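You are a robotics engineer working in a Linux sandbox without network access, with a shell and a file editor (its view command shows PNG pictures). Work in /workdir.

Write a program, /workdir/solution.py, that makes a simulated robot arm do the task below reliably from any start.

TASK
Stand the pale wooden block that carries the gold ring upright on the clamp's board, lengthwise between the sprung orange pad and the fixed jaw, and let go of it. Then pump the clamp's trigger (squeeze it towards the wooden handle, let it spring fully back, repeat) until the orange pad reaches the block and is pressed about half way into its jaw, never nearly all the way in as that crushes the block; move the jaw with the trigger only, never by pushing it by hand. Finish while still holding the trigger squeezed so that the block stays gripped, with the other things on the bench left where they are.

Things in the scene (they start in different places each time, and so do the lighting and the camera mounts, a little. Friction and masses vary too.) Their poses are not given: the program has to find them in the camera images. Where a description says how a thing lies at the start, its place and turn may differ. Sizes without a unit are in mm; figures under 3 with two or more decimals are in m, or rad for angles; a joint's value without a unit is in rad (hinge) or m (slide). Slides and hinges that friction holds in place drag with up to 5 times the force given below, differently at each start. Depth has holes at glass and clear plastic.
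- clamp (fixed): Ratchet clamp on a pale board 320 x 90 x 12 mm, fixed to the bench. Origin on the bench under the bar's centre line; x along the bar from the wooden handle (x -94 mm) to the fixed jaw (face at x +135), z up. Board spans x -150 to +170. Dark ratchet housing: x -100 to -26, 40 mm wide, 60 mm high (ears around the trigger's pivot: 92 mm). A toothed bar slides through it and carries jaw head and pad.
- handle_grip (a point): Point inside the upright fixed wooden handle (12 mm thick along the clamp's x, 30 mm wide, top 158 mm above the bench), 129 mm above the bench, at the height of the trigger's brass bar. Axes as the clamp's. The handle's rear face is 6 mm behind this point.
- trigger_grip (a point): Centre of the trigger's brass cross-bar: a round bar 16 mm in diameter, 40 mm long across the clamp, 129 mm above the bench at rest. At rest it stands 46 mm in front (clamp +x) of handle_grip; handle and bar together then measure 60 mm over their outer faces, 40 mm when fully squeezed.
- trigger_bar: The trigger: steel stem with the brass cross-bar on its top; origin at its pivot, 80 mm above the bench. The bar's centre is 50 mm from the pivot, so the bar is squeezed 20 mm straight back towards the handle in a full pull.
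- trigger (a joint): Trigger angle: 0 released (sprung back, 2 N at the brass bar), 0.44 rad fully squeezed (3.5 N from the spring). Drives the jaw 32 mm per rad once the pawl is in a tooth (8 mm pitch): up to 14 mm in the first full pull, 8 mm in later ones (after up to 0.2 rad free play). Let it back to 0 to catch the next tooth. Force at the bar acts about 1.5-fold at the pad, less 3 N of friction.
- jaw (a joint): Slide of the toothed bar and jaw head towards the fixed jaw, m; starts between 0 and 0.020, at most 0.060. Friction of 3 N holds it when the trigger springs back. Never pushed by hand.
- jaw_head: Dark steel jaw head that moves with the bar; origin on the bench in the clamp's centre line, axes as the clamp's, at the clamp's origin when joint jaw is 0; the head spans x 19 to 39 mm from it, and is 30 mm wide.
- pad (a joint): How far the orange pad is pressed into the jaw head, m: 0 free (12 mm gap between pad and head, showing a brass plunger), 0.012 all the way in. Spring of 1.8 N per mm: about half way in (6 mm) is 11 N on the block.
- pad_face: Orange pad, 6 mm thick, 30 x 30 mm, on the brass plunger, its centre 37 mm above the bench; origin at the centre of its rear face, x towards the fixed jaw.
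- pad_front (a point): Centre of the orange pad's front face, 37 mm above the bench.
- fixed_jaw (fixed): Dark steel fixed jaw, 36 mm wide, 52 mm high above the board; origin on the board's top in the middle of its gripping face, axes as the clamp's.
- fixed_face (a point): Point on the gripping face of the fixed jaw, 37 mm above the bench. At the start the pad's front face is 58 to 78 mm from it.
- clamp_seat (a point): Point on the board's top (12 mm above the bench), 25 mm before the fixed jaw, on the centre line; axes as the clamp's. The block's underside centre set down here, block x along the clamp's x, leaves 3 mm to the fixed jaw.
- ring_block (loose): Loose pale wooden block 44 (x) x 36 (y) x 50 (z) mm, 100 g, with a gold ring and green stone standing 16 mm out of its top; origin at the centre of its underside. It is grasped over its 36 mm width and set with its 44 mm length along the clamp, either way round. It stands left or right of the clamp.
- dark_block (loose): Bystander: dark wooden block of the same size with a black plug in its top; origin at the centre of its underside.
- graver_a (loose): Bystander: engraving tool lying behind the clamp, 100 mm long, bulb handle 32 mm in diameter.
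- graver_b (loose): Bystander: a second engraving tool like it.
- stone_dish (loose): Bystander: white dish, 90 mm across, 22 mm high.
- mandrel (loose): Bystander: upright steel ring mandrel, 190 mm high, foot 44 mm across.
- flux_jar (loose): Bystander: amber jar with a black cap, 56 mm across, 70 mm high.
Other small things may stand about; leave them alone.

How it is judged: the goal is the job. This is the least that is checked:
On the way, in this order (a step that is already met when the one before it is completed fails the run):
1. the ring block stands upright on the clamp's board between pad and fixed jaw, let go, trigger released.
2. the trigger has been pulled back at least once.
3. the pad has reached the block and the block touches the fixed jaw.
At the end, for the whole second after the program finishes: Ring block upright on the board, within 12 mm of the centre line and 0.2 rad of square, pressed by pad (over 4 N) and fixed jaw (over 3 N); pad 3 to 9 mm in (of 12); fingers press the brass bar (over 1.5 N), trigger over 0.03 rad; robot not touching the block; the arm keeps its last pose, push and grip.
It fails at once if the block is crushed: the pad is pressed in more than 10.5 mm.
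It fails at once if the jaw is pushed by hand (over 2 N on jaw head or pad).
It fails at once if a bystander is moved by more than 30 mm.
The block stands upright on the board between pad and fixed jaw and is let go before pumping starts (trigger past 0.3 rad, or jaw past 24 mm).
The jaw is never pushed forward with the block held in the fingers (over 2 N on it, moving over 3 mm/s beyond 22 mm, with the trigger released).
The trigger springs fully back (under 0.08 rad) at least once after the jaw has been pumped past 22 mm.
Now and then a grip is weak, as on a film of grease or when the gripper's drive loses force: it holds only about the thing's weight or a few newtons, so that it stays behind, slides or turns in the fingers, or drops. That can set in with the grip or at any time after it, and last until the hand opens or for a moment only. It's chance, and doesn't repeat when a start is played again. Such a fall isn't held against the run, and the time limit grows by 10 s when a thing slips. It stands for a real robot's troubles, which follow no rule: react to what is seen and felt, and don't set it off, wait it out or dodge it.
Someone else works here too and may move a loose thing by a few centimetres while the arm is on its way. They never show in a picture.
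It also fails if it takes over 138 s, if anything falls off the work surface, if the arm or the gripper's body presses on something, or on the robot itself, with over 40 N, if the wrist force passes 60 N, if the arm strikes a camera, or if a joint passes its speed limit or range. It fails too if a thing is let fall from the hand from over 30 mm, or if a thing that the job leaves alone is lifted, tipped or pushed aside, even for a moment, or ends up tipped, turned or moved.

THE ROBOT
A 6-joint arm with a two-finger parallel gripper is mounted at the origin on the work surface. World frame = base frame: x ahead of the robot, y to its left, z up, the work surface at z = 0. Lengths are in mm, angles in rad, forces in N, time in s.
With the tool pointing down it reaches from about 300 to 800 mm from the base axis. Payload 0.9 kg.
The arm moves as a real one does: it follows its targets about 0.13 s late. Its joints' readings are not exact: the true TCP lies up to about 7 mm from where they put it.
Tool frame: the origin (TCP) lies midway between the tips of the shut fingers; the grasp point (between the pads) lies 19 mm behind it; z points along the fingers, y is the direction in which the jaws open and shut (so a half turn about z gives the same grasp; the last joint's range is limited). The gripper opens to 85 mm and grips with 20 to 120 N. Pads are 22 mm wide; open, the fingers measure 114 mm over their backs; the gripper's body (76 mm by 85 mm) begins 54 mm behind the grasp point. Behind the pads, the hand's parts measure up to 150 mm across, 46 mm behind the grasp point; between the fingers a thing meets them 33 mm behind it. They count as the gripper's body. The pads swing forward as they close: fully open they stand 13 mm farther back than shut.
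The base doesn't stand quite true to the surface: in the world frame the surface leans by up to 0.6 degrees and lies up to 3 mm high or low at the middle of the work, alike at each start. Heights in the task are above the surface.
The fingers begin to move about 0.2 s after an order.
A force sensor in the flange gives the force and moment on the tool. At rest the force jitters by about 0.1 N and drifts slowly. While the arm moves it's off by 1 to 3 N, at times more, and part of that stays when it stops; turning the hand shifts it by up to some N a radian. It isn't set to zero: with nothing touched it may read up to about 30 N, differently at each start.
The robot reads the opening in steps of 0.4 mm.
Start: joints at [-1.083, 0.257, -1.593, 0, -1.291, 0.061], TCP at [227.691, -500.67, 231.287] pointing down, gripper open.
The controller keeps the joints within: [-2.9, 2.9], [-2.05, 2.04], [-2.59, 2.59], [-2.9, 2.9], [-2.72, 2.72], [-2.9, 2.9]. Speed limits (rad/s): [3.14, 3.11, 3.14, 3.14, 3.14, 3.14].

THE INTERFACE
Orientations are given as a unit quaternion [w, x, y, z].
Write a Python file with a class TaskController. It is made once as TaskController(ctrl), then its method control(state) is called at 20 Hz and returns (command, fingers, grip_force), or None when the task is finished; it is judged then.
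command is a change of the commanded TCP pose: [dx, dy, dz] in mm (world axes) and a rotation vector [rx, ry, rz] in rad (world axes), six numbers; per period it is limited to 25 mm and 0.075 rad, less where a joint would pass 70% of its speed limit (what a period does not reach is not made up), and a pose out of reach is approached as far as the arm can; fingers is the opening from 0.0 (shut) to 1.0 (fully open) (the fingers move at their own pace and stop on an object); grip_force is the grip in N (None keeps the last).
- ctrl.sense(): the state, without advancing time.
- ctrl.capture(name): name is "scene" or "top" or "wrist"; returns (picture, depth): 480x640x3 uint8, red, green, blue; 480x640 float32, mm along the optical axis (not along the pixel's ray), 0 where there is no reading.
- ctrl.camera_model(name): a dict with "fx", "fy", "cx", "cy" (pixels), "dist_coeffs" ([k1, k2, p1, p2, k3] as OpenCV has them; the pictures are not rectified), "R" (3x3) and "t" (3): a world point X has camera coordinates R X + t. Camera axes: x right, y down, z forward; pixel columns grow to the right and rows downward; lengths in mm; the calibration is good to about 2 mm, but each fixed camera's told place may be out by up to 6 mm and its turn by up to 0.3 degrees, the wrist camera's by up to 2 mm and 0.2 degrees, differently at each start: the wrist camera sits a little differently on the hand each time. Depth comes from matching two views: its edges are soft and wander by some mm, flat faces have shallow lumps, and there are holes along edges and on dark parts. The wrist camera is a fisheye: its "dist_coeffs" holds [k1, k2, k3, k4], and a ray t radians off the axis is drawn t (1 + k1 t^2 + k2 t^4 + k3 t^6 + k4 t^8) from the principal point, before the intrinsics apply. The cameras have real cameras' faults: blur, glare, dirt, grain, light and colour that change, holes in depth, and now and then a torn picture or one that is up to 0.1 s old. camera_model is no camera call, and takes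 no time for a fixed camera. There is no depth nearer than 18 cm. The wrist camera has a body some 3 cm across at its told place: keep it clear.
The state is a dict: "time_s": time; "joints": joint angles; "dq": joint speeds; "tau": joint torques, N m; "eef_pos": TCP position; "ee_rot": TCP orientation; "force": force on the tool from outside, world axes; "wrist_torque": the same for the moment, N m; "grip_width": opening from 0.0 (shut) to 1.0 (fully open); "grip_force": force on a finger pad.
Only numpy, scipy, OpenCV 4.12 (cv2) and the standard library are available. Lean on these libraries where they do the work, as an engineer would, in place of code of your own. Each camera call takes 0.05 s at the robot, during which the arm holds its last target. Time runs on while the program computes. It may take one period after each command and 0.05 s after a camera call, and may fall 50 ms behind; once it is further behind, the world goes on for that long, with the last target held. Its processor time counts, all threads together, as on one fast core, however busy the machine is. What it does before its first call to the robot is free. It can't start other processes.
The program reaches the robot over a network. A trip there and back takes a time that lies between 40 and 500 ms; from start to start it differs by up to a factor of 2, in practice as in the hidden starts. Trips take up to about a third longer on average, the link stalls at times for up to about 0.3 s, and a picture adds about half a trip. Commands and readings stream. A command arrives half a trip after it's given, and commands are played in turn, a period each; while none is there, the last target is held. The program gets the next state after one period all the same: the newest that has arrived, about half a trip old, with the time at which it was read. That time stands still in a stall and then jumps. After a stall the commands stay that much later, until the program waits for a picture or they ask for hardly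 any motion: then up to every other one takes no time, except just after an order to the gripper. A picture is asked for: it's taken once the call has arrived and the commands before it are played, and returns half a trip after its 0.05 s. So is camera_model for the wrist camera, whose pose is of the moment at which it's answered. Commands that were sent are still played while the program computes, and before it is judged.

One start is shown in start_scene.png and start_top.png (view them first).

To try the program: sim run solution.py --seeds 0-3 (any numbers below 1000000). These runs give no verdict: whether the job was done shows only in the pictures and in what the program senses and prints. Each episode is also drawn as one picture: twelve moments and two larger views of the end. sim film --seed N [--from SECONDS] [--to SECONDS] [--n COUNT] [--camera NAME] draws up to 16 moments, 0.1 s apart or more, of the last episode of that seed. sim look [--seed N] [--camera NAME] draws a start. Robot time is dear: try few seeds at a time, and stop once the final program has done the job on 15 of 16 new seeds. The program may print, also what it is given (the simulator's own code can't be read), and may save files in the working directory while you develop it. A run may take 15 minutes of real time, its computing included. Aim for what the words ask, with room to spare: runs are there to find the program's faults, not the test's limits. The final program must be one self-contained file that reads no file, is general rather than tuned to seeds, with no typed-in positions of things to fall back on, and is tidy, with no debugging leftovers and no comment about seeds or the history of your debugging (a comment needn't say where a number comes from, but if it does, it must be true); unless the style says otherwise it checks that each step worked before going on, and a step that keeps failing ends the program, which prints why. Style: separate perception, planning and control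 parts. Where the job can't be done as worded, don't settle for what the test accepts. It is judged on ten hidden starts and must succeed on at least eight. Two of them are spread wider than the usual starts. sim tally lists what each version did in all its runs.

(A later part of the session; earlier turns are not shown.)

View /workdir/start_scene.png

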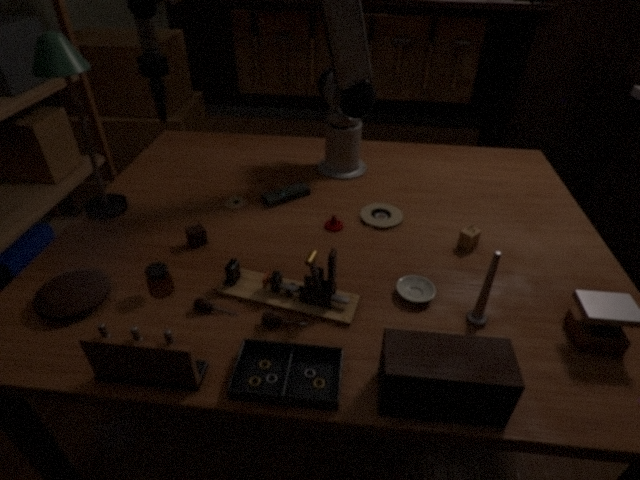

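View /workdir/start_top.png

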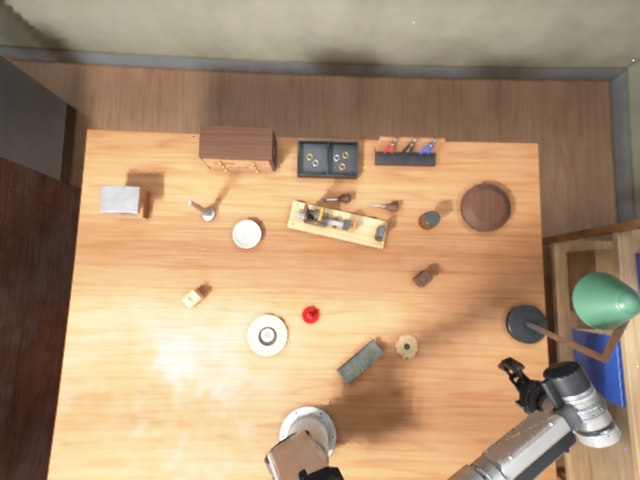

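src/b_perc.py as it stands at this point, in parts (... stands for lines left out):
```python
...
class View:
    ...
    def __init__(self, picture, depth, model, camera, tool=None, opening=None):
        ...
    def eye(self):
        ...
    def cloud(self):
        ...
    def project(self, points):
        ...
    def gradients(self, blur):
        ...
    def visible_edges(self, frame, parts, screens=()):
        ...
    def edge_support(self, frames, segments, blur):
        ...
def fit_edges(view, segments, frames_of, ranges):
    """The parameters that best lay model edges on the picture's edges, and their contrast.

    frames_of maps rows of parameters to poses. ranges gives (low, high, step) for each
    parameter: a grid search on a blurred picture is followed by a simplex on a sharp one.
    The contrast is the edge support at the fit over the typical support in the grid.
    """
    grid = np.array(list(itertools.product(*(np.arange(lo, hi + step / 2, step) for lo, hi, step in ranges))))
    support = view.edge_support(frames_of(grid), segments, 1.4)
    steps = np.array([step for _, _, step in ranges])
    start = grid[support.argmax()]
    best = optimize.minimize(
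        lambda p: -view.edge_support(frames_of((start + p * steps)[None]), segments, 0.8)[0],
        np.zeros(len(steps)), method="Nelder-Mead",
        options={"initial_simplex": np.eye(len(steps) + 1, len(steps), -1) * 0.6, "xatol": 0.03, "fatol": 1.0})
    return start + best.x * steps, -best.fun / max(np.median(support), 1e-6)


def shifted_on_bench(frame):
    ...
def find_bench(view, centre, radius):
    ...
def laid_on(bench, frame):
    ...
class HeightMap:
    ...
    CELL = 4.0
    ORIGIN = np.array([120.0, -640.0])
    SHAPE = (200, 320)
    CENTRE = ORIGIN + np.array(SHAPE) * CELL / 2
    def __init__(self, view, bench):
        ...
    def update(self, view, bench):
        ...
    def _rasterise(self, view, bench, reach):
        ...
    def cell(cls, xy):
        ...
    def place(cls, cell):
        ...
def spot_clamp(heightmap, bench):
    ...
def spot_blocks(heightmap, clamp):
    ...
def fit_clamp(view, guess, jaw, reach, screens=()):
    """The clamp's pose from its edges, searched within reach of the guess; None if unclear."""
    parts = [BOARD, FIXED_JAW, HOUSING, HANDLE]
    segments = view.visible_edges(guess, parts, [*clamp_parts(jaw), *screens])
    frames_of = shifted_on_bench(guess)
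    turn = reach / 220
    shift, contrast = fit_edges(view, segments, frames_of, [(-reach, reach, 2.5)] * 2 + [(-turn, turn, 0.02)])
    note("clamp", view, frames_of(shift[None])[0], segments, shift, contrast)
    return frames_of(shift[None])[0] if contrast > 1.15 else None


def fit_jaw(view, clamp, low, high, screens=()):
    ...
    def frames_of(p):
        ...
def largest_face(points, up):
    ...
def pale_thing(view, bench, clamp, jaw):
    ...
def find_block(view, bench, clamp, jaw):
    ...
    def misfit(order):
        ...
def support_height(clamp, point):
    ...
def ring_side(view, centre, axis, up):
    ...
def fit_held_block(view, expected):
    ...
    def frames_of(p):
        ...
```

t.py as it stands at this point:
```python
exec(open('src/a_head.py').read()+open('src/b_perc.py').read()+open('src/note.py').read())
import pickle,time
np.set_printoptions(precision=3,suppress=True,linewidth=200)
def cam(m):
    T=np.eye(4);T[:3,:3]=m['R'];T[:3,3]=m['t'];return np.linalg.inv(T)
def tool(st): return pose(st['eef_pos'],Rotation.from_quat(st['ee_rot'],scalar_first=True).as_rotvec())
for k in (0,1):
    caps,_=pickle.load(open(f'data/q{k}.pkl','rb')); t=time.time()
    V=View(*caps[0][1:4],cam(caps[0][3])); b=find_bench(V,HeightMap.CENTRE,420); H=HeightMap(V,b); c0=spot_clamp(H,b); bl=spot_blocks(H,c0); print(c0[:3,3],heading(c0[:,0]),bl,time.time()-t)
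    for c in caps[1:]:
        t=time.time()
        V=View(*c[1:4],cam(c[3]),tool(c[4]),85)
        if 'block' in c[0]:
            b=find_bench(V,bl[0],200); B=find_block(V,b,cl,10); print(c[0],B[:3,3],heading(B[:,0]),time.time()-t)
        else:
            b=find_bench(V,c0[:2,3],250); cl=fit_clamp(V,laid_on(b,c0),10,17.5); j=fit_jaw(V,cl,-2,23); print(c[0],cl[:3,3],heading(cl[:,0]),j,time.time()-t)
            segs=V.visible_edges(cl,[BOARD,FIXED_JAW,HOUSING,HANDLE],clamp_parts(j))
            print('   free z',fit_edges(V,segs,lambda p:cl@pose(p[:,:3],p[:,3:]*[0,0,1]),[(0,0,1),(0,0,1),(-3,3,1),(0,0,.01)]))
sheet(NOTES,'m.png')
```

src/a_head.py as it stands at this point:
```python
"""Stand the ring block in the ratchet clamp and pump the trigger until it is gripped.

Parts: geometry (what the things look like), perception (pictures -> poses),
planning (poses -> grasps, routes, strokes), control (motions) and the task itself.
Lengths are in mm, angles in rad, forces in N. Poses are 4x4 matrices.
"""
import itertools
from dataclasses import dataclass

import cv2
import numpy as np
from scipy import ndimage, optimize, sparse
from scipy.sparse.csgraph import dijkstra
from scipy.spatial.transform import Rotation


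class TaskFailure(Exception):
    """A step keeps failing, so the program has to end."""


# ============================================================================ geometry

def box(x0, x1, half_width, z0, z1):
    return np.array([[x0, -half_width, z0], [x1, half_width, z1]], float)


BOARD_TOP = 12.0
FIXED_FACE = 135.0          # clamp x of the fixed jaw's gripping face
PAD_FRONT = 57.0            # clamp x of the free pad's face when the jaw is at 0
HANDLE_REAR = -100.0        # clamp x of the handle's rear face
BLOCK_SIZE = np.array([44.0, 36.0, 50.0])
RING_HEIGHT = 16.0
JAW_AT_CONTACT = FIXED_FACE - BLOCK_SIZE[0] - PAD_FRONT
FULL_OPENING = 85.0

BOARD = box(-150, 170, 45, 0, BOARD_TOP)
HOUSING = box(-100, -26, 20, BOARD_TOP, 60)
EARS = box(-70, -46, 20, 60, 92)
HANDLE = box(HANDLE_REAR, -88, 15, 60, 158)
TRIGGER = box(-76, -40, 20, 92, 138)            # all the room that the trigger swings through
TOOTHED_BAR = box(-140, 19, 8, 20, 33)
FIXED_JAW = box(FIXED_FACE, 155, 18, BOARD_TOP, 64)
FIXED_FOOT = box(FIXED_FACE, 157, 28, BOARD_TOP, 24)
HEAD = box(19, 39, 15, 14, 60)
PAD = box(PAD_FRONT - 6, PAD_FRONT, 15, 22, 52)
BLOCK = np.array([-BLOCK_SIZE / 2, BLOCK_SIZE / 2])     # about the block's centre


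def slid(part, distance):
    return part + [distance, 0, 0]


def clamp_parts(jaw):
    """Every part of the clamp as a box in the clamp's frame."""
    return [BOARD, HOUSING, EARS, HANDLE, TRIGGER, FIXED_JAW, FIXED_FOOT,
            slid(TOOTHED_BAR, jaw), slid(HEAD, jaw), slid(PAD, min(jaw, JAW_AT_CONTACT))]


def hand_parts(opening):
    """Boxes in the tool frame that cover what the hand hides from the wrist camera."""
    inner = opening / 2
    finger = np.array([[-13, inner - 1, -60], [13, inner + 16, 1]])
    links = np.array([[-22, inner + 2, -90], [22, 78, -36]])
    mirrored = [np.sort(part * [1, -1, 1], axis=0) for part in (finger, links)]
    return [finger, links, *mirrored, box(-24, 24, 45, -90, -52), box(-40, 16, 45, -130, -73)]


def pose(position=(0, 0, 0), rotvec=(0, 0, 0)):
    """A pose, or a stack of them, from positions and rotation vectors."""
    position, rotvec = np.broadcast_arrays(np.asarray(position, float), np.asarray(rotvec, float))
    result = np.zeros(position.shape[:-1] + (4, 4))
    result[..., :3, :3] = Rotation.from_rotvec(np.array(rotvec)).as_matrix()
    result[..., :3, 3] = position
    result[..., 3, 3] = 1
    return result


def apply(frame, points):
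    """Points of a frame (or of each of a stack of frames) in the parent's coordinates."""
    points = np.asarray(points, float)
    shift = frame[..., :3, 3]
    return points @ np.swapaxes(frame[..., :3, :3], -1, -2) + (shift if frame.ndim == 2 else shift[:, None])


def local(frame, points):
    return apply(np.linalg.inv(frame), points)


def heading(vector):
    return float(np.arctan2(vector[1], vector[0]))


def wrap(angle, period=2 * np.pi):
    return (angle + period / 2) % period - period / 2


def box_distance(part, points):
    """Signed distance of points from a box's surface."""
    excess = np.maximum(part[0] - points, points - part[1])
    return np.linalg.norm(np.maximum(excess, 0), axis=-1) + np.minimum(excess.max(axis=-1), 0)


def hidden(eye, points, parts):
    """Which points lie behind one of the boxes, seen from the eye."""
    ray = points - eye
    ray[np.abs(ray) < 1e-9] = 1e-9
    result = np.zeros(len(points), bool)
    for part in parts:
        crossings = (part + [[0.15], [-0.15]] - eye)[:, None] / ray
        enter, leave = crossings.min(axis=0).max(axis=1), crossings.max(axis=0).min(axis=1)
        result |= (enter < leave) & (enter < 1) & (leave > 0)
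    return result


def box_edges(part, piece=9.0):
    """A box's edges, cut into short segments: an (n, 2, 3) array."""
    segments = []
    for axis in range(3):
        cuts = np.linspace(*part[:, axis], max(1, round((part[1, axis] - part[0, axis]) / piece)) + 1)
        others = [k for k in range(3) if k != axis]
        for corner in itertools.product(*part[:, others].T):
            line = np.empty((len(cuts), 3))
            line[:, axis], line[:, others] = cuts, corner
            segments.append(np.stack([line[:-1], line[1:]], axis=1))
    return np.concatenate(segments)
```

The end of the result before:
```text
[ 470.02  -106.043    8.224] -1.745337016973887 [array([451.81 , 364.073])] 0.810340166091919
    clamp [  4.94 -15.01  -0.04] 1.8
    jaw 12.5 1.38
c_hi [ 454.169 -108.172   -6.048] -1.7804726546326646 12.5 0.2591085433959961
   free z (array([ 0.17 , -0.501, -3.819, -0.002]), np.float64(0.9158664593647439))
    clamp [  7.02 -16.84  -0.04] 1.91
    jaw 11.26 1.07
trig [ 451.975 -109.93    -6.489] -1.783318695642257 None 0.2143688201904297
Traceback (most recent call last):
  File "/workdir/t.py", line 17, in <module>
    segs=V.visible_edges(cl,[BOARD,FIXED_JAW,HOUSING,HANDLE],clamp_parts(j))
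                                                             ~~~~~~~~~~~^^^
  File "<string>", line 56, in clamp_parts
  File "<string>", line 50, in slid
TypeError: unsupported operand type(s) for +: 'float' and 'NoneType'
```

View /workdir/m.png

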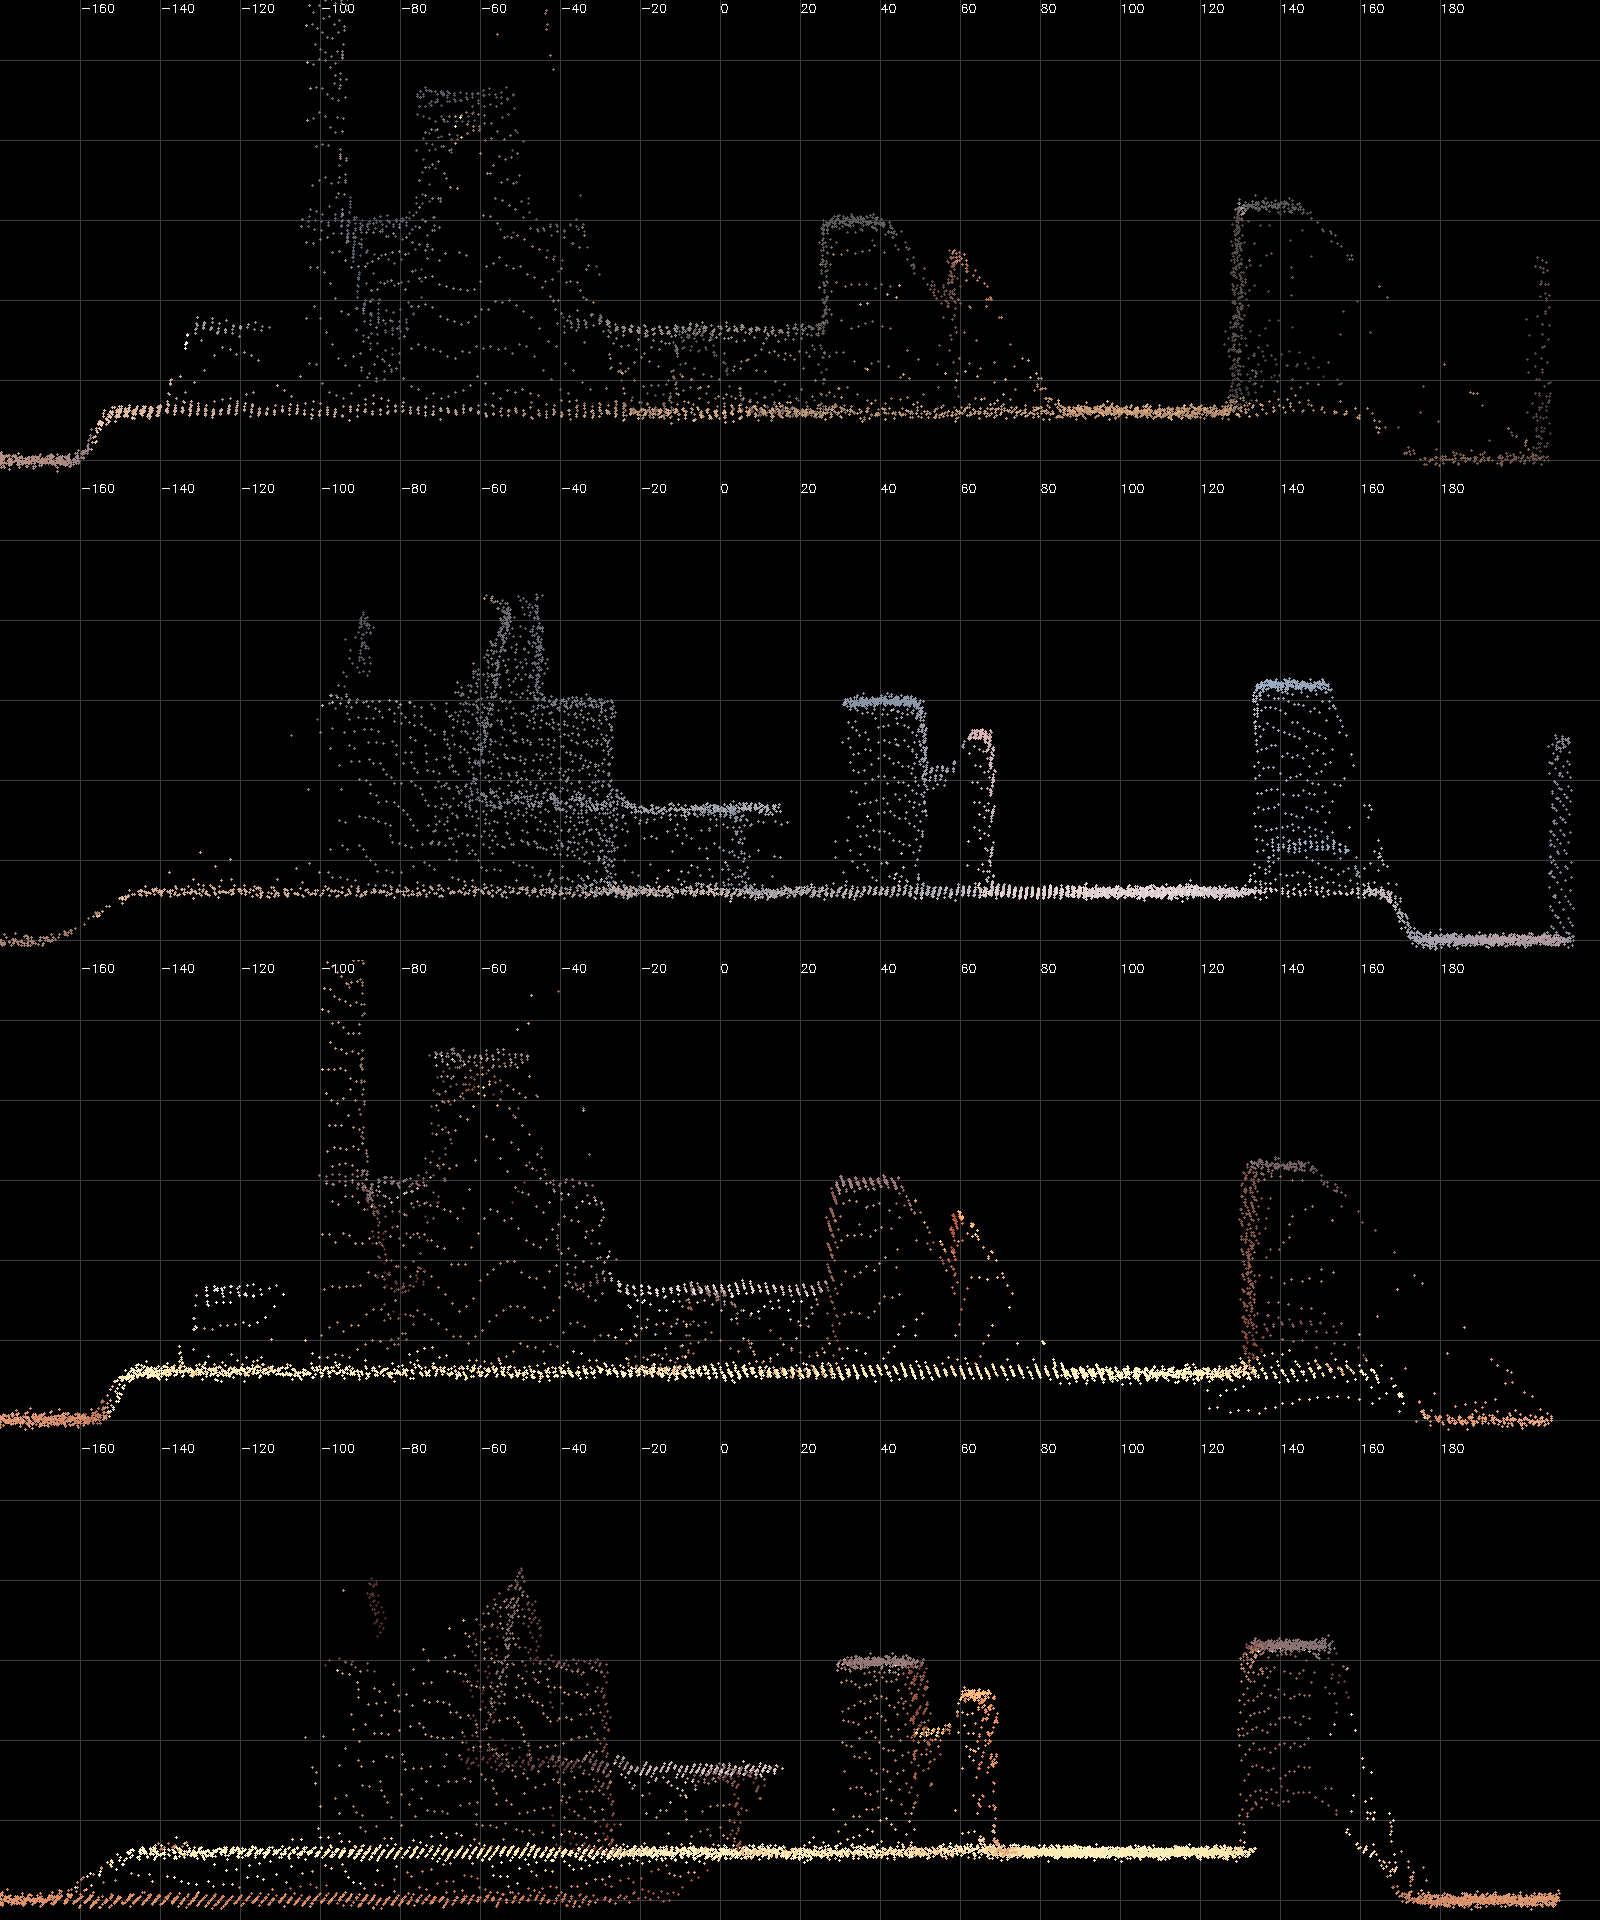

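```bash
cd /workdir; sed -i 's/    return start + best.x \* steps, -best.fun \/ max(np.median(support), 1e-6)/    typical = view.edge_support(frames_of(grid[::max(1, len(grid) \/\/ 60) | 1]), segments, 0.8)\n    return start + best.x * steps, -best.fun \/ max(np.median(typical), 1e-6)/; s/\[(-reach, reach, 2.5)\] \* 2 + \[(-turn, turn, 0.02)\]/[(-reach, reach, 3.0)] * 2 + [(-turn, turn, 0.025)]/; s/turn = reach \/ 220/turn = reach \/ 300/' src/b_perc.py; sed -i 's/10,17.5); j=fit_jaw(V,cl,-2,23)/10,30); j=fit_jaw(V,cl,-2,23) or 10/' t.py; python3 t.py
```

View /workdir/m.png

```text
[ 470.02  -106.043    8.224] -1.745337016973887 [array([451.81 , 364.073])] 0.854011058807373
    clamp [  5.   -15.    -0.04] 2.33
    jaw 12.58 1.73
c_hi [ 454.167 -108.228   -6.048] -1.7805656427773444 12.575 0.4156792163848877
   free z (array([ 0.014, -0.556, -4.391, -0.002]), np.float64(1.0215910027568609))
    clamp [  7.09 -16.85  -0.04] 2.53
    jaw 11.2 1.4
trig [ 451.948 -109.992   -6.489] -1.7835664485795402 11.2 0.3686962127685547
   free z (array([-0.003, -0.677, -3.509,  0.   ]), np.float64(1.032255946251967))
    clamp [  5.14 -15.95  -0.04] 2.62
    jaw 12.17 1.33
seat [ 453.202 -108.193   -6.595] -1.7819494510968328 12.16875 0.2889742851257324
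   free z (array([ 0.053, -0.514, -1.557, -0.004]), np.float64(1.041368129284553))
    clamp [  2.49 -13.91  -0.04] 3.21
    jaw -2.0 0.0
seat2 [ 455.676 -105.9     -5.684] -1.7846537716259696 10 0.130279541015625
   free z (array([ 0.05 , -0.413, -4.208,  0.   ]), np.float64(1.0561214142438085))
    block [-1.26 -0.5   0.02 38.84 32.39  6.44  0.    1.    2.  ] 1.48
block [457.17  348.181  19.844] 0.9791961119007384 0.0636589527130127
    block [-1.63 -0.37  0.02 40.29 32.26  5.06  0.    1.    2.  ] 1.61
block2 [457.208 348.169  20.544] 0.9743717518956174 0.06781148910522461
[645.95  102.08   -7.299] -1.396292533388694 [array([ 495.922, -292.295])] 0.7957398891448975
    clamp [ 9.85 -5.7   0.05] 2.53
    jaw 10.49 1.54
c_hi [642.073  91.38   -5.969] -1.3495182223237834 10.490625 0.3880307674407959
   free z (array([ 0.204, -0.226, -3.147, -0.001]), np.float64(1.0178656819000655))
    clamp [11.26 -5.53  0.05] 2.44
    jaw 9.57 1.46
trig [642.478  90.025  -6.084] -1.349365657725516 9.565625 0.36315035820007324
   free z (array([-0.032, -0.464, -2.788, -0.   ]), np.float64(1.0174901196063755))
    clamp [ 9.93 -5.92  0.05] 2.69
    jaw 10.66 1.44
seat [641.859  91.266  -6.512] -1.3486727816904414 10.6625 0.28395819664001465
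   free z (array([ 0.009, -0.227, -2.51 , -0.001]), np.float64(1.0257248917895783))
    clamp [10.21 -4.07  0.04] 3.03
    jaw 10.24 1.63
seat2 [643.726  91.307  -6.279] -1.3523795795127334 10.2375 0.12888383865356445
   free z (array([-0.183,  0.873, -3.376, -0.003]), np.float64(1.0299665836800371))
    block [-0.29  0.76  0.01 39.36 31.97  6.46  0.    1.    2.  ] 1.47
block [ 493.184 -293.816   16.366] 1.0726878004670939 0.06432294845581055
    block [-0.09  1.17  0.04 39.87 31.72  6.16  0.    1.    2.  ] 1.53
block2 [ 493.389 -294.14    17.929] 1.0768864485203555 0.06387519836425781
```

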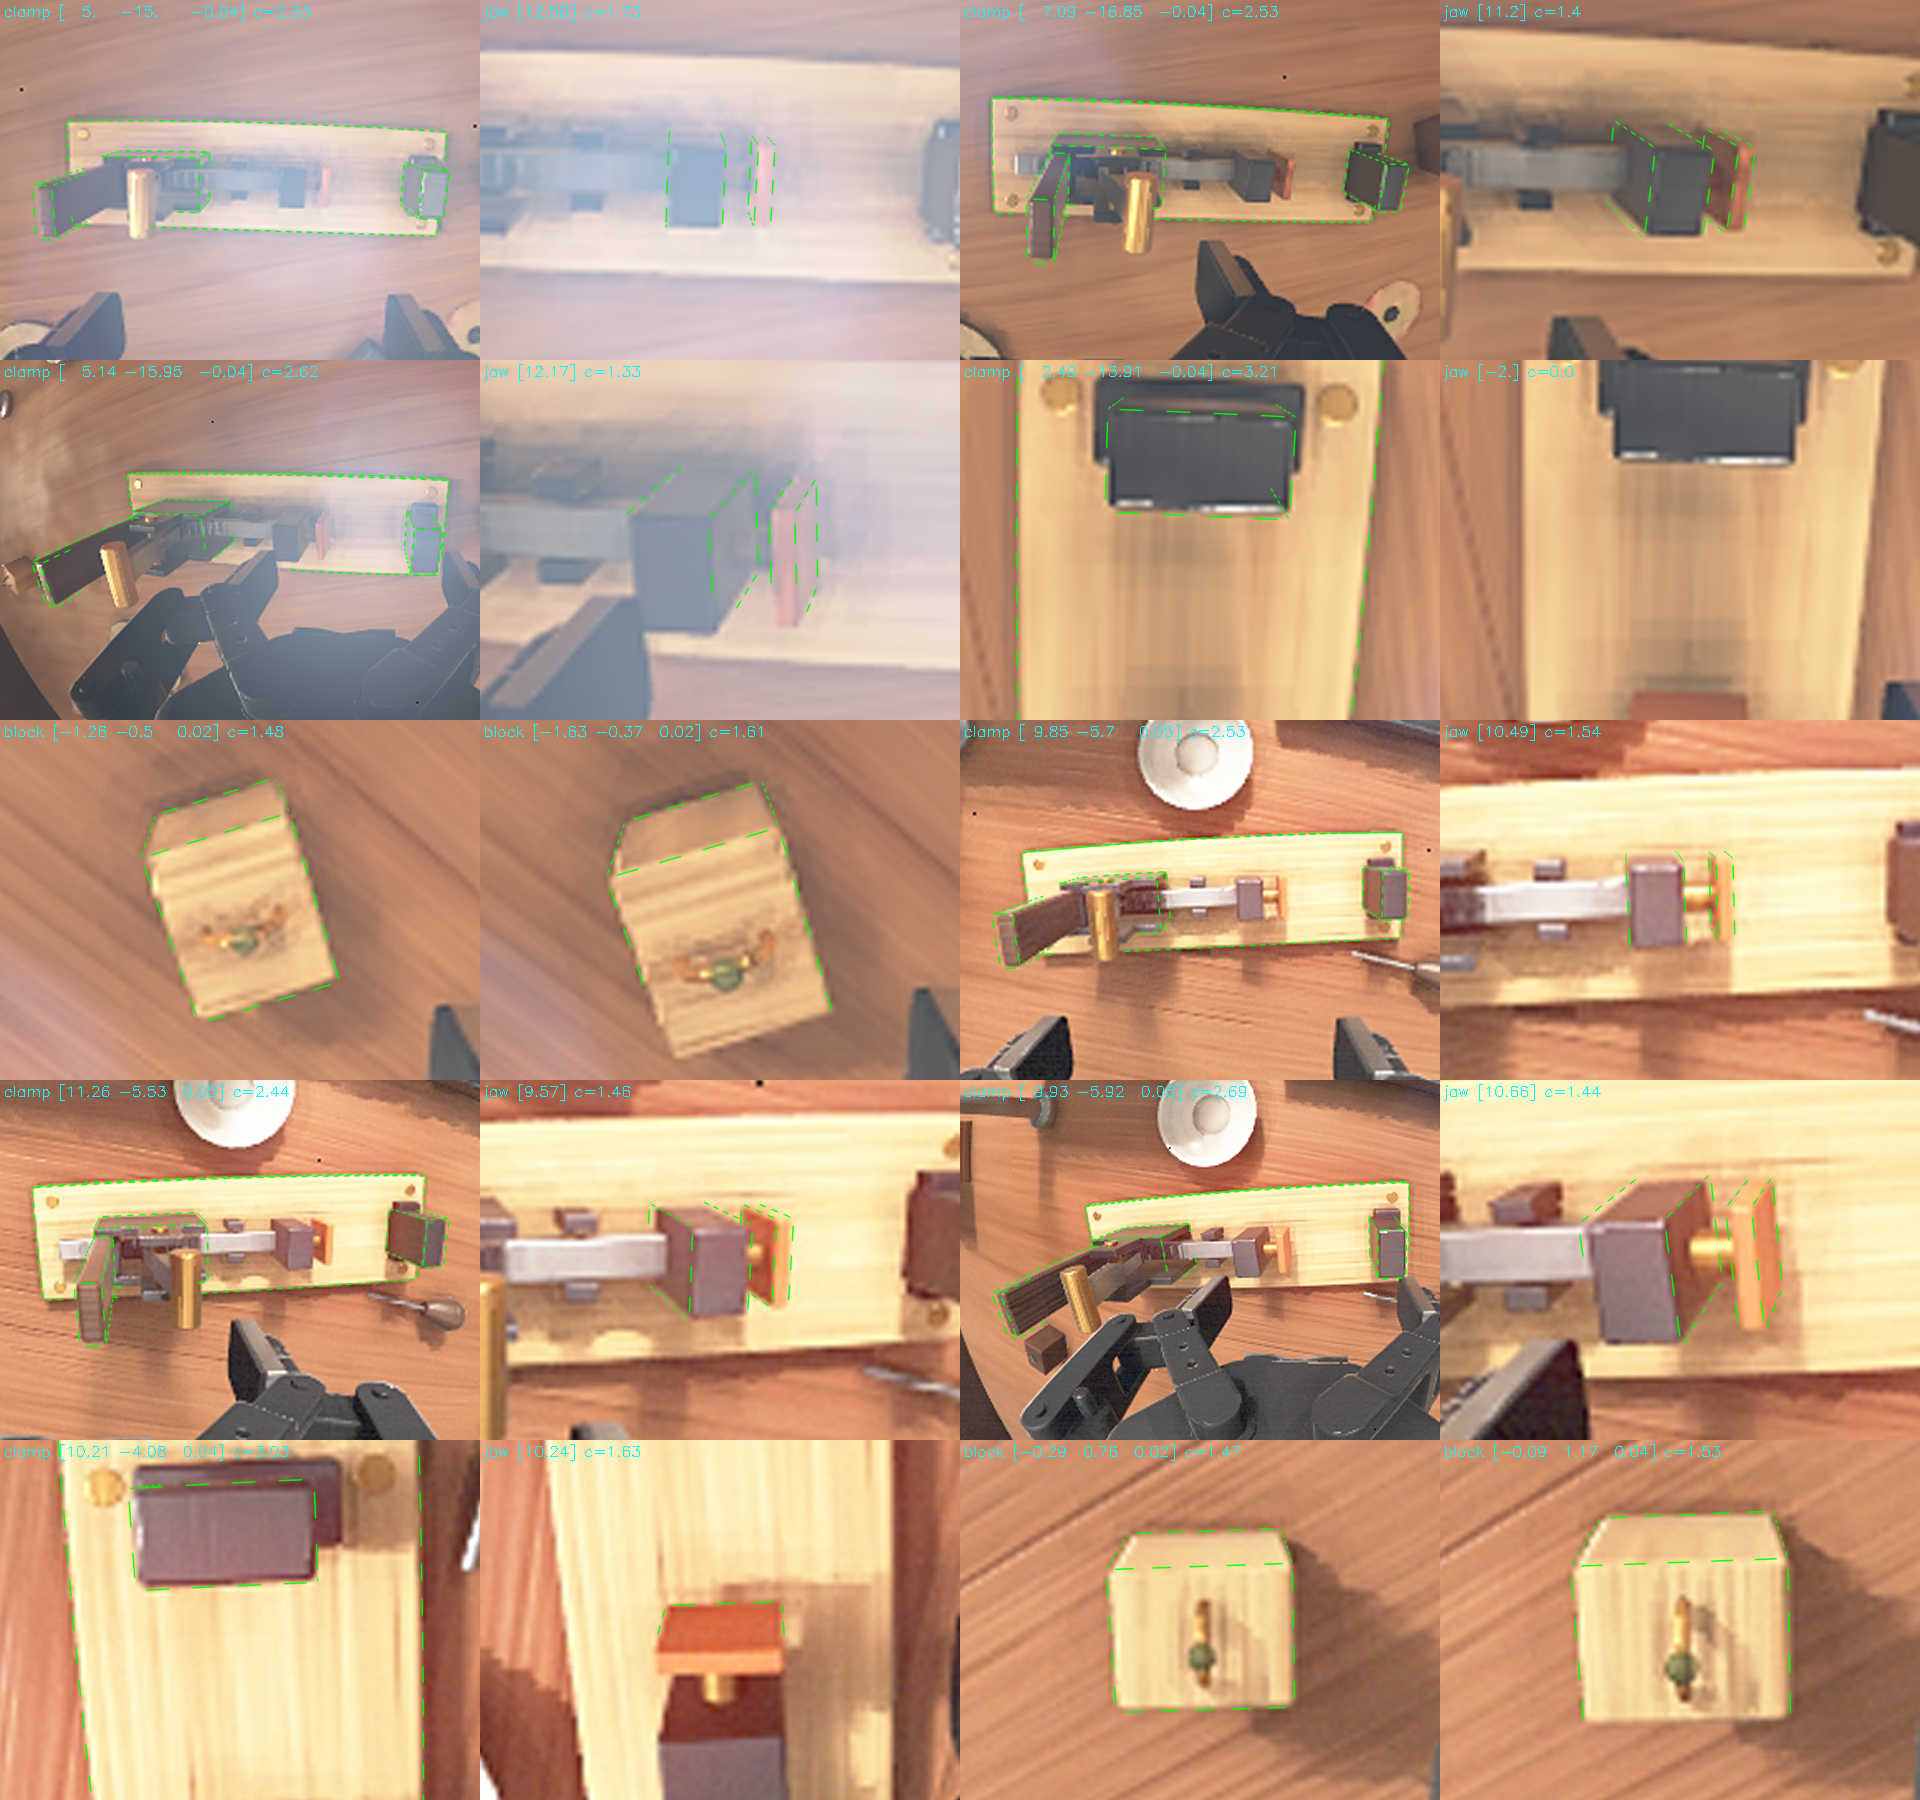

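```bash
cd /workdir; sed -i 's/HEAD = box(19, 39, 15, 14, 60)/HEAD = box(19, 39, 15, 20, 60)/' src/a_head.py
cat > src/c_plan.py <<'E'
# ============================================================================ planning

TRAVEL_HEIGHT = 225.0       # of the TCP: above everything on the bench
GRASP_DEPTH = 4.0           # the TCP goes this far past the centre of an upright block
WRIST_RANGE = 2.6           # how far the hand may turn away from pointing outwards
CARRY_HEIGHTS = (24.0, 50.0, 90.0, 210.0)       # of the block's underside, lowest first
BLOCK_ROOM, HAND_ROOM = 44.0, 95.0
PAD_TARGET = 6.0
JAW_TARGET = JAW_AT_CONTACT + PAD_TARGET
JAW_PER_SQUEEZE = 32.0 / 50.0
RELEASED, SQUEEZED = 60.0, 40.0                 # width over the handle and the brass bar


@dataclass
class Hand:
    """A pose of the hand: its TCP, the heading of its x axis, and its lean about its y axis."""
    position: np.ndarray
    yaw: float
    lean: float = 0.0

    @property
    def rotation(self):
        return Rotation.from_euler("ZYX", [self.yaw, self.lean, np.pi])

    @property
    def frame(self):
        return pose(self.position, self.rotation.as_rotvec())

    def moved(self, shift):
        return Hand(self.position + shift, self.yaw, self.lean)

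    def at_height(self, z):
        return Hand(np.array([*self.position[:2], z]), self.yaw, self.lean)

    def towards(self, goal, share):
        return Hand(self.position + share * (goal.position - self.position),
                    self.yaw + share * (goal.yaw - self.yaw), self.lean + share * (goal.lean - self.lean))


def reachable_yaw(position, yaw):
    """The same heading, counted from outwards as the last joint does."""
    return heading(position) + wrap(yaw - heading(position))


def over_clamp(clamp, point, turn):
    """The hand pointing down at a point of the clamp's frame, turned from the clamp's x."""
    position = apply(clamp, point)
    return Hand(position, reachable_yaw(position, heading(clamp[:3, 0]) + turn))


def across_clamp(clamp, point):
    """The hand with its fingers opening along the clamp and its camera on the far side."""
    hands = [over_clamp(clamp, point, turn) for turn in (np.pi / 2, -np.pi / 2)]
    return min(hands, key=lambda hand: abs(hand.yaw - heading(hand.position)))


def viewpoint(point, yaw, height):
    """The hand from which the wrist camera sees a bench point clear of the fingers."""
    return Hand(point + [-22 * np.cos(yaw), -22 * np.sin(yaw), height], yaw)


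def plan_grasp(block, heightmap, final_yaw):
    """The grasp over an upright block's width that leaves the camera room and turns least."""
    position = block[:3, 3] - [0, 0, GRASP_DEPTH]
    tall = HeightMap.place(np.argwhere(heightmap.obstacles > 120))

    def cost(hand):
        camera = apply(hand.frame, [66, 12, 0])[:2]
        crowded = (np.linalg.norm(tall - camera, axis=1) < 45).any()
        twisted = abs(hand.yaw - heading(position)) > WRIST_RANGE
        return abs(hand.yaw - final_yaw) + 10 * crowded + 100 * twisted

    yaws = [reachable_yaw(position, heading(block[:3, 0]) + turn) for turn in (0, np.pi)]
    return min((Hand(position, yaw) for yaw in yaws), key=cost)


def seat_x(jaw):
    """Clamp x of the block's centre: near the fixed jaw, with room on both sides."""
    slack = JAW_AT_CONTACT - jaw
    return FIXED_FACE - BLOCK_SIZE[0] / 2 - min(slack / 2, 8.0)


def is_upright(block):
    return block[2, 2] > np.cos(0.12)


def is_seated(block, clamp, jaw):
    """Whether the block stands squarely on the board between the pad and the fixed jaw."""
    x, y, z = local(clamp, block[:3, 3])
    half = BLOCK_SIZE / 2
    skew = wrap(heading(block[:3, 0]) - heading(clamp[:3, 0]), np.pi)
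    return (is_upright(block) and abs(z - BOARD_TOP - half[2]) < 5 and abs(y) < 6 and abs(skew) < 0.12
            and PAD_FRONT + jaw + half[0] - 2 < x < FIXED_FACE - half[0] + 2)


def clearance(heightmap, above, block_xy):
    """Distance of each cell from the nearest thing higher than given, the block itself aside."""
    places = HeightMap.place(np.moveaxis(np.indices(HeightMap.SHAPE), 0, -1))
    things = (heightmap.obstacles > above) & (np.linalg.norm(places - block_xy, axis=-1) > 42)
    things &= ndimage.uniform_filter(things.astype(np.float32), 3) > 0.15      # no lone specks
    return ndimage.distance_transform_edt(~things) * HeightMap.CELL


def shortest_route(free, start, goal):
    """Corners of a short way through the free cells, after start and up to goal; or None."""
    ends = [tuple(HeightMap.cell(end)) for end in (start, goal)]
    if not all(free[end] for end in ends):
        return None
    index = np.arange(free.size).reshape(free.shape)
    cells = np.argwhere(free[1:-1, 1:-1]) + 1
    links = []
    for step in ((0, 1), (1, 0), (1, 1), (1, -1)):
        linked = cells[free[tuple((cells + step).T)]]
        links.append((np.full(len(linked), np.hypot(*step)), index[tuple(linked.T)], index[tuple((linked + step).T)]))
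    lengths, tails, heads = map(np.concatenate, zip(*links))
    graph = sparse.csr_matrix((lengths, (tails, heads)), shape=(free.size, free.size))
    distance, towards_goal = dijkstra(graph, directed=False, indices=index[ends[1]], return_predecessors=True)
    node = index[ends[0]]
    if np.isinf(distance[node]):
        return None
    path = [start]
    while (node := towards_goal[node]) >= 0:
        path.append(HeightMap.place(np.unravel_index(node, free.shape)))
    path.append(goal)
    corners, here = [], 0
    while here < len(path) - 1:
        here = next((k for k in range(len(path) - 1, here + 1, -1)
                     if free[tuple(HeightMap.cell(np.linspace(path[here], path[k], 120)).T)].all()), here + 1)
        corners.append(path[here])
    return corners


def plan_carry(heightmap, clamp, jaw, start):
    """Height and corners of the way from start (x, y) to a stop beside or above the seat.

    The lowest height with a reasonably direct way is taken, so that a block that slips
    has not far to fall. Below the jaws' tops the block enters the gap from the side.
    """
    places = HeightMap.place(np.moveaxis(np.indices(HeightMap.SHAPE), 0, -1))
    radius = np.linalg.norm(places, axis=-1)
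    for height in CARRY_HEIGHTS:
        sides = (-90, 90) if height < FIXED_JAW[1, 2] + 15 else (0,)
        low = clearance(heightmap, max(height - 25, 7), start)
        tall = clearance(heightmap, height + (55 if height < 200 else 0), start)
        routes = []
        for side in sides:
            stop = apply(clamp, [seat_x(jaw), side, 0])[:2]
            to_end = np.minimum(*(np.linalg.norm(places - end, axis=-1) for end in (start, stop)))
            free = ((low > np.minimum(BLOCK_ROOM, 33 + to_end / 4)) & (tall > np.minimum(HAND_ROOM, 75 + to_end / 4))
                    & ((radius > 320) & (radius < 780) | (to_end < 40)))
            way_in = np.linspace(stop, apply(clamp, [seat_x(jaw), side * 0.85, 0])[:2], 4)
            corners = shortest_route(free, start, stop) if (low[tuple(HeightMap.cell(way_in).T)] > 24).all() else None
            if corners:
                length = np.linalg.norm(np.diff([start, *corners], axis=0), axis=1).sum()
                if length < 1.5 * np.linalg.norm(stop - start) + 150 and len(corners) <= 5:
                    routes.append((length, corners))
        if routes:
            return height, min(routes, key=lambda route: route[0])[1]
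    raise TaskFailure("there is no free way from the block to the clamp")


def free_spot(heightmap, near, block_xy):
    """The nearest place (x, y) where the block can be put down and taken again."""
    free = (clearance(heightmap, 7, block_xy) > BLOCK_ROOM) & (clearance(heightmap, 80, block_xy) > HAND_ROOM)
    if free[tuple(HeightMap.cell(near))]:
        return near
    places = HeightMap.place(np.argwhere(free))
    return places[np.linalg.norm(places - near, axis=1).argmin()]


E
cat > src/d_ctrl.py <<'E'
# ============================================================================ control

PERIOD = 0.05


class Arm:
    """Motions and pictures. Methods that take time are generators of controller commands."""

    def __init__(self, ctrl):
        self.ctrl = ctrl
        self.wrist_model = ctrl.camera_model("wrist")
        self.state = ctrl.sense()
        self.mount = np.linalg.inv(self.tool) @ self._camera_pose(self.wrist_model)
        self.target = Hand(self.tool[:3, 3], reachable_yaw(self.tool[:3, 3], heading(self.tool[:3, 0])))
        self.opening, self.grip = FULL_OPENING, 40.0

    @staticmethod
    def _camera_pose(model):
        world = np.eye(4)
        world[:3, :3], world[:3, 3] = model["R"], model["t"]
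        return np.linalg.inv(world)

    @property
    def tool(self):
        """The tool's pose as the joints report it."""
        return pose(self.state["eef_pos"], Rotation.from_quat(self.state["ee_rot"], scalar_first=True).as_rotvec())

    @property
    def width(self):
        return self.state["grip_width"] * FULL_OPENING

    @property
    def force(self):
        return np.asarray(self.state["force"], float)

    def _command(self, hand):
        turn = (hand.rotation * self.target.rotation.inv()).as_rotvec()
        change = np.r_[hand.position - self.target.position, turn]
        self.target = hand
        return change, self.opening / FULL_OPENING, self.grip

    def wait(self, seconds):
        for _ in range(round(seconds / PERIOD)):
            yield self._command(self.target)

    def move(self, goal, speed=380.0, acceleration=900.0, opening=None, stop=None):
        """Move smoothly in a straight line. Returns False if stop() ended the move early."""
        start, first = self.target, self.opening
        opening = first if opening is None else opening
        distance = np.linalg.norm(goal.position - start.position)
        angle = np.hypot(goal.yaw - start.yaw, goal.lean - start.lean)
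        duration = max(np.pi / 2 * distance / speed, np.pi * np.sqrt(distance / acceleration / 2),
                       np.pi / 2 * angle / 1.2, np.pi * np.sqrt(angle / 8), PERIOD)
        for phase in np.linspace(0, np.pi, int(np.ceil(duration / PERIOD)) + 1)[1:]:
            if stop is not None and stop():
                return False
            share = (1 - np.cos(phase)) / 2
            self.opening = first + share * (opening - first)
            yield self._command(start.towards(goal, share))
        return True

    def travel(self, goal):
        """Go up, across above everything, and down to the goal."""
        height = max(TRAVEL_HEIGHT, goal.position[2])
        if self.target.position[2] < height - 10:
            yield from self.move(self.target.at_height(height))
        yield from self.move(goal.at_height(height))
        yield from self.move(goal)

    def settle(self, seconds=0.3):
        """Wait until all commands have been played and the readings show their result."""
        yield from self.wait(seconds)
        self.ctrl.camera_model("wrist")     # answered only after the commands before it
        self.state = self.ctrl.sense()

    def look(self, seconds=0.35):
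        """A wrist view, taken once the arm has come to rest."""
        yield from self.wait(seconds)
        picture, depth = self.ctrl.capture("wrist")
        self.state = self.ctrl.sense()
        return View(picture, depth, self.wrist_model, self.tool @ self.mount, self.tool, self.width)

    def overview(self):
        picture, depth = self.ctrl.capture("top")
        model = self.ctrl.camera_model("top")
        return View(picture, depth, model, self._camera_pose(model))

    def fingers(self, opening):
        """Open or close the fingers and wait until they stand still."""
        self.opening = opening
        yield from self.settle(0.5)
        for _ in range(8):
            before = self.width
            if abs(before - opening) < 1:
                return
            yield from self.settle(0.15)
            if abs(self.width - before) < 0.3:
                return

    def lower_until_contact(self, depth):
        """Creep down until the held block touches. Returns whether it did within depth."""
        rest = self.force[2]
        touched = False
        for _ in range(round(depth / 0.25)):
            touched = self.force[2] - rest > 4
            if touched:
                break
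            yield self._command(self.target.moved([0, 0, -0.25]))
        yield from self.settle(0.15)
        return touched or self.force[2] - rest > 4


E
cat > src/e_task.py <<'E'
# ============================================================================ task

class Job:
    def __init__(self, arm):
        self.arm = arm
        self.heightmap = self.clamp = self.jaw = self.block_place = None

    def run(self):
        yield from self.survey()
        yield from self.seat_block()
        yield from self.pump()

    def survey(self):
        arm = self.arm
        view = arm.overview()
        bench = find_bench(view, HeightMap.CENTRE, 420)
        self.heightmap = HeightMap(view, bench)
        self.clamp = spot_clamp(self.heightmap, bench)
        self.block_place = spot_blocks(self.heightmap, self.clamp)[0]
        hand = across_clamp(self.clamp, [70, 0, 0])
        yield from arm.travel(viewpoint(hand.position, hand.yaw, 165))
        view = yield from arm.look()
        bench = find_bench(view, self.clamp[:2, 3], 250)
        self.clamp = fit_clamp(view, laid_on(bench, self.clamp), 10, 30)
        self.jaw = fit_jaw(view, self.clamp, -2, 23)
        self.heightmap.update(view, bench)

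    def seat_block(self):
        arm = self.arm
        yaw = heading(self.block_place)
        yield from arm.travel(viewpoint(np.array([*self.block_place, 0]), yaw, 115))
        view = yield from arm.look()
        bench = find_bench(view, self.block_place, 200)
        block = find_block(view, bench, self.clamp, self.jaw)
        self.heightmap.update(view, bench)
        seat = over_clamp(self.clamp, [seat_x(self.jaw), 0, 0], 0)
        grasp = plan_grasp(block, self.heightmap, seat.yaw)
        yield from arm.move(viewpoint(grasp.position, grasp.yaw, 75))
        view = yield from arm.look()
        bench = find_bench(view, block[:2, 3], 200)
        block = find_block(view, bench, self.clamp, self.jaw)
        grasp = plan_grasp(block, self.heightmap, grasp.yaw)
        height, corners = plan_carry(self.heightmap, self.clamp, self.jaw, block[:2, 3])
        print(height, np.round(corners))
        yield from arm.move(grasp.moved([0, 0, 55]))
        yield from arm.move(grasp, speed=100)
        held = np.linalg.inv(grasp.frame) @ block
        view = yield from arm.look()
        fit_held_block(view, held)
        yield from arm.fingers(0)
        view = yield from arm.look(0)
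        held = fit_held_block(view, held)
        print(held, arm.width, arm.state['grip_force'])
        yield from arm.move(grasp.moved([0, 0, height]))
        view = yield from arm.look()
        fit_held_block(view, held)
        for k, corner in enumerate(corners):
            z = laid_on(self.clamp if k == len(corners) - 1 else bench, pose([*corner, 0]))[2, 3]
            yield from arm.move(Hand(np.array([*corner, z + height + 21]), grasp.yaw + (seat.yaw - grasp.yaw) * (k + 1) / len(corners)), speed=220, acceleration=500)
            view = yield from arm.look()
            h2 = fit_held_block(view, held)
        self.clamp = fit_clamp(view, self.clamp, self.jaw, 9)
        seat = over_clamp(self.clamp, [seat_x(self.jaw) - h2[0, 3], 0, BOARD_TOP + 21], 0)
        yield from arm.move(seat.at_height(arm.target.position[2]), speed=100)
        yield from arm.move(seat.moved([0, 0, 4]), speed=100)
        view = yield from arm.look()
        fit_held_block(view, held)
        print('touch', arm.state['time_s'], (yield from arm.lower_until_contact(10)), arm.target.position - seat.position, arm.tool[:3, 3] - seat.position, arm.force)
        yield from arm.fingers(60)
        yield from arm.move(seat.moved([0, 0, 75]))
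        yield from arm.move(viewpoint(seat.position, seat.yaw, 85), opening=85)
        view = yield from arm.look()
        bench = find_bench(view, seat.position[:2], 200)
        self.clamp = fit_clamp(view, laid_on(bench, self.clamp), self.jaw, 6)
        block = find_block(view, bench, self.clamp, self.jaw)
        print('seated', local(self.clamp, block[:3, 3]), seat_x(self.jaw), is_seated(block, self.clamp, self.jaw))

    def pump(self):
        arm = self.arm
        screens = [BLOCK + [110, 0, 37]]
        hand = across_clamp(self.clamp, [-70, 0, 175])
        yield from arm.move(arm.target.at_height(185))
        yield from arm.move(hand)
        view = yield from arm.look()
        bench = find_bench(view, self.clamp[:2, 3], 250)
        self.clamp = fit_clamp(view, laid_on(bench, self.clamp), self.jaw, 6, screens)
        fit_jaw(view, self.clamp, self.jaw - 4, self.jaw + 4, screens)
        at = lambda w, gap: across_clamp(self.clamp, [HANDLE_REAR - gap + w / 2, 0, 115])
        yield from arm.move(at(74, 7), speed=100, opening=74)
        arm.grip = 30
        jaw = self.jaw
        for stroke in range(6):
            yield from arm.move(at(66, 1), speed=10, opening=66)
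            view = yield from arm.look()
            clamp = fit_clamp(view, self.clamp, jaw, 3, screens)
            jaw = fit_jaw(view, clamp, jaw - 6, jaw + 3, screens)
            w = 60
            for _ in range(4):
                w = max(w - (JAW_TARGET - jaw) / JAW_PER_SQUEEZE, 37)
                yield from arm.move(at(w, 1), speed=6, opening=w)
                view = yield from arm.look(0.6)
                clamp = fit_clamp(view, self.clamp, jaw, 3, screens)
                jaw = fit_jaw(view, clamp, jaw - 3, jaw + 17, screens)
                print(arm.state['time_s'], 'w', w, arm.width, 'jaw', jaw, arm.state['grip_force'], arm.force)
                if jaw > JAW_TARGET - 0.7:
                    return
                if w == 37:
                    break


class TaskController:
    def __init__(self, ctrl):
        self.arm = Arm(ctrl)
        self.commands = Job(self.arm).run()

    def control(self, state):
        self.arm.state = state
        try:
            return next(self.commands, None)
        except TaskFailure as failure:
            print(f"Stopped: {failure}.")
            return None
E
cat > src/devtail.py <<'E'
import pickle,glob,traceback,os
np.set_printoptions(precision=2,suppress=True,linewidth=200)
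_TC=TaskController
class TaskController(_TC):
    def __init__(s,ctrl):
        s.log=[]; s.caps=[]; NOTES.clear()
        class C:
            sense=staticmethod(ctrl.sense); camera_model=staticmethod(ctrl.camera_model)
            @staticmethod
            def capture(n):
                r=ctrl.capture(n); s.caps.append((n,r,ctrl.sense(),ctrl.camera_model(n) if n!='wrist' else None)); return r
        super().__init__(C); s.job=s.commands.gi_frame.f_locals['self']
    def control(s,st):
        try: r=super().control(st)
        except Exception: print(traceback.format_exc()); r=None
        a=s.arm; s.log.append((st,a.target.position.copy(),a.opening))
        if r is None:
            n='data/r%d_%d.pkl'%(int(__import__('time').time())%1000000,int(abs(s.log[0][0]['force'][0])*100))
            notes=[(t,(v.picture,v.depth,v.camera,v.tool,v.opening),f,g,x,c) for t,v,f,g,x,c in NOTES]
            pickle.dump(dict(log=s.log,caps=s.caps,notes=notes,model=a.wrist_model,mount=a.mount,clamp=s.job.clamp,obst=s.job.heightmap.obstacles if s.job.heightmap else None),open(n,'wb')); print('saved',n)
        return r
E
cat > build.sh <<'E'
cat src/a_head.py src/b_perc.py src/c_plan.py src/d_ctrl.py src/e_task.py > full.py
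grep -v '^ *note(' full.py > solution.py
cat full.py src/note.py src/devtail.py > dev.py
E
cat > lib.py <<'E'
exec(open('full.py').read()+open('src/note.py').read())
import pickle,sys,glob,time
np.set_printoptions(precision=2,suppress=True,linewidth=200)
def load(n):
    d=pickle.load(open(n,'rb'))
    d['notes']=[(t,View(v[0],v[1],d['model'],*v[2:]),f,g,x,c) for t,v,f,g,x,c in d['notes']]
    return d
E
sh build.sh; sim run dev.py --seeds 3
```

```text
seed 3: ran (68.38 s, 1.95 s of it while the program computed)
  peaks (forces smoothed over 0.04 s; joint_speed as a share of its limit): {'wrist_N': 14.42, 'joint_speed': 0.38}; upsets: ['ring_block was moved 25 mm at 7.7 s']
  printed:
        clamp [-7.1  -6.11 -0.05] 2.39
        jaw 15.31 1.73
        block [-1.45  0.72  0.03 31.6  40.83  5.12  1.    0.    2.  ] 1.36
        block [-0.85  0.96  0.01 31.74 40.95  4.69  1.    0.    2.  ] 1.54
    24.0 [[ 634.   90.]
     [ 634.   26.]
     [ 609. -109.]]
        held [-9.59 -0.7  -0.35] 2.44
        held [-11.03   1.51  -0.4 ] 2.04
    [[ -0.92   0.     0.4  -11.03]
     [  0.     1.    -0.01   0.  ]
     [ -0.4   -0.01  -0.92  -2.49]
     [  0.     0.     0.     1.  ]] 35.72985948477752 16.243349611759186
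        held [-15.72   4.91   0.49] 2.86
        held [-16.22   5.02   0.47] 2.94
        held [-16.63   4.74   0.47] 2.97
        held [ 0.14 -2.33  0.05] 2.72
        clamp [-0.09 -0.73 -0.  ] 2.3
        held [-3.89 -0.61  0.03] 2.09
    touch 28.4083 False [ 0.  0. -6.] [ 0.07 -0.4  -5.42] [ 4.08 -0.33  2.56]
        clamp [-1.07  0.22  0.  ] 2.08
        block [ 0.12  0.29 -0.02 33.13 36.35  8.01  1.    0.    2.  ] 1.32
    seated [112.74  -0.78  36.81] 105.0 True
        clamp [ 2.56 -1.22 -0.  ] 1.64
        jaw 14.5 1.17
        clamp [1.2  0.09 0.  ] 1.55
        jaw 14.5 1.24
        clamp [ 0.99  0.15 -0.  ] 1.56
        jaw 18.43 1.38
    45.2333 w 37 37.26662763466042 jaw 18.434375 12.10210606455803 [-1.23 -9.75  9.28]
        clamp [1.3  0.09 0.  ] 1.56
        jaw 18.19 1.24
        clamp [ 1.03  0.22 -0.  ] 1.56
        jaw 26.22 1.23
    53.6333 w 37 37.26662763466042 jaw 26.225 12.036414742469788 [-0.77 -9.62  9.13]
        clamp [1.29 0.09 0.  ] 1.56
        jaw 26.36 1.18
        clamp [ 0.87  0.29 -0.  ] 1.54
        jaw 33.88 1.3
    61.8333 w 38.681640625 38.803395784543326 jaw 33.875 3.0592887103557587 [-0.54 -6.02  7.67]
        clamp [ 0.96  0.35 -0.  ] 1.55
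        jaw 36.23 1.22
    63.325 w 37 37.26662763466042 jaw 36.234375 11.965601295232773 [ -0.89 -10.92   9.16]
        clamp [1.31 0.12 0.  ] 1.56
        jaw 34.23 1.1
    Traceback (most recent call last):
      File "/workdir/dev.py", line 883, in control
        try: r=super().control(st)
               ~~~~~~~~~~~~~~~^^^^
      File "/workdir/dev.py", line 851, in control
        return next(self.commands, None)
      File "/workdir/dev.py", line 743, in run
        yield from self.pump()
      File "/workdir/dev.py", line 831, in pump
        w = max(w - (JAW_TARGET - jaw) / JAW_PER_SQUEEZE, 37)
                     ~~~~~~~~~~~^~~~~
    TypeError: unsupported operand type(s) for -: 'float' and 'NoneType'
    
    saved data/r215228_299.pkl
seed 3 drawn, picture: /workdir/pics/film_5_3.png
1 run
```

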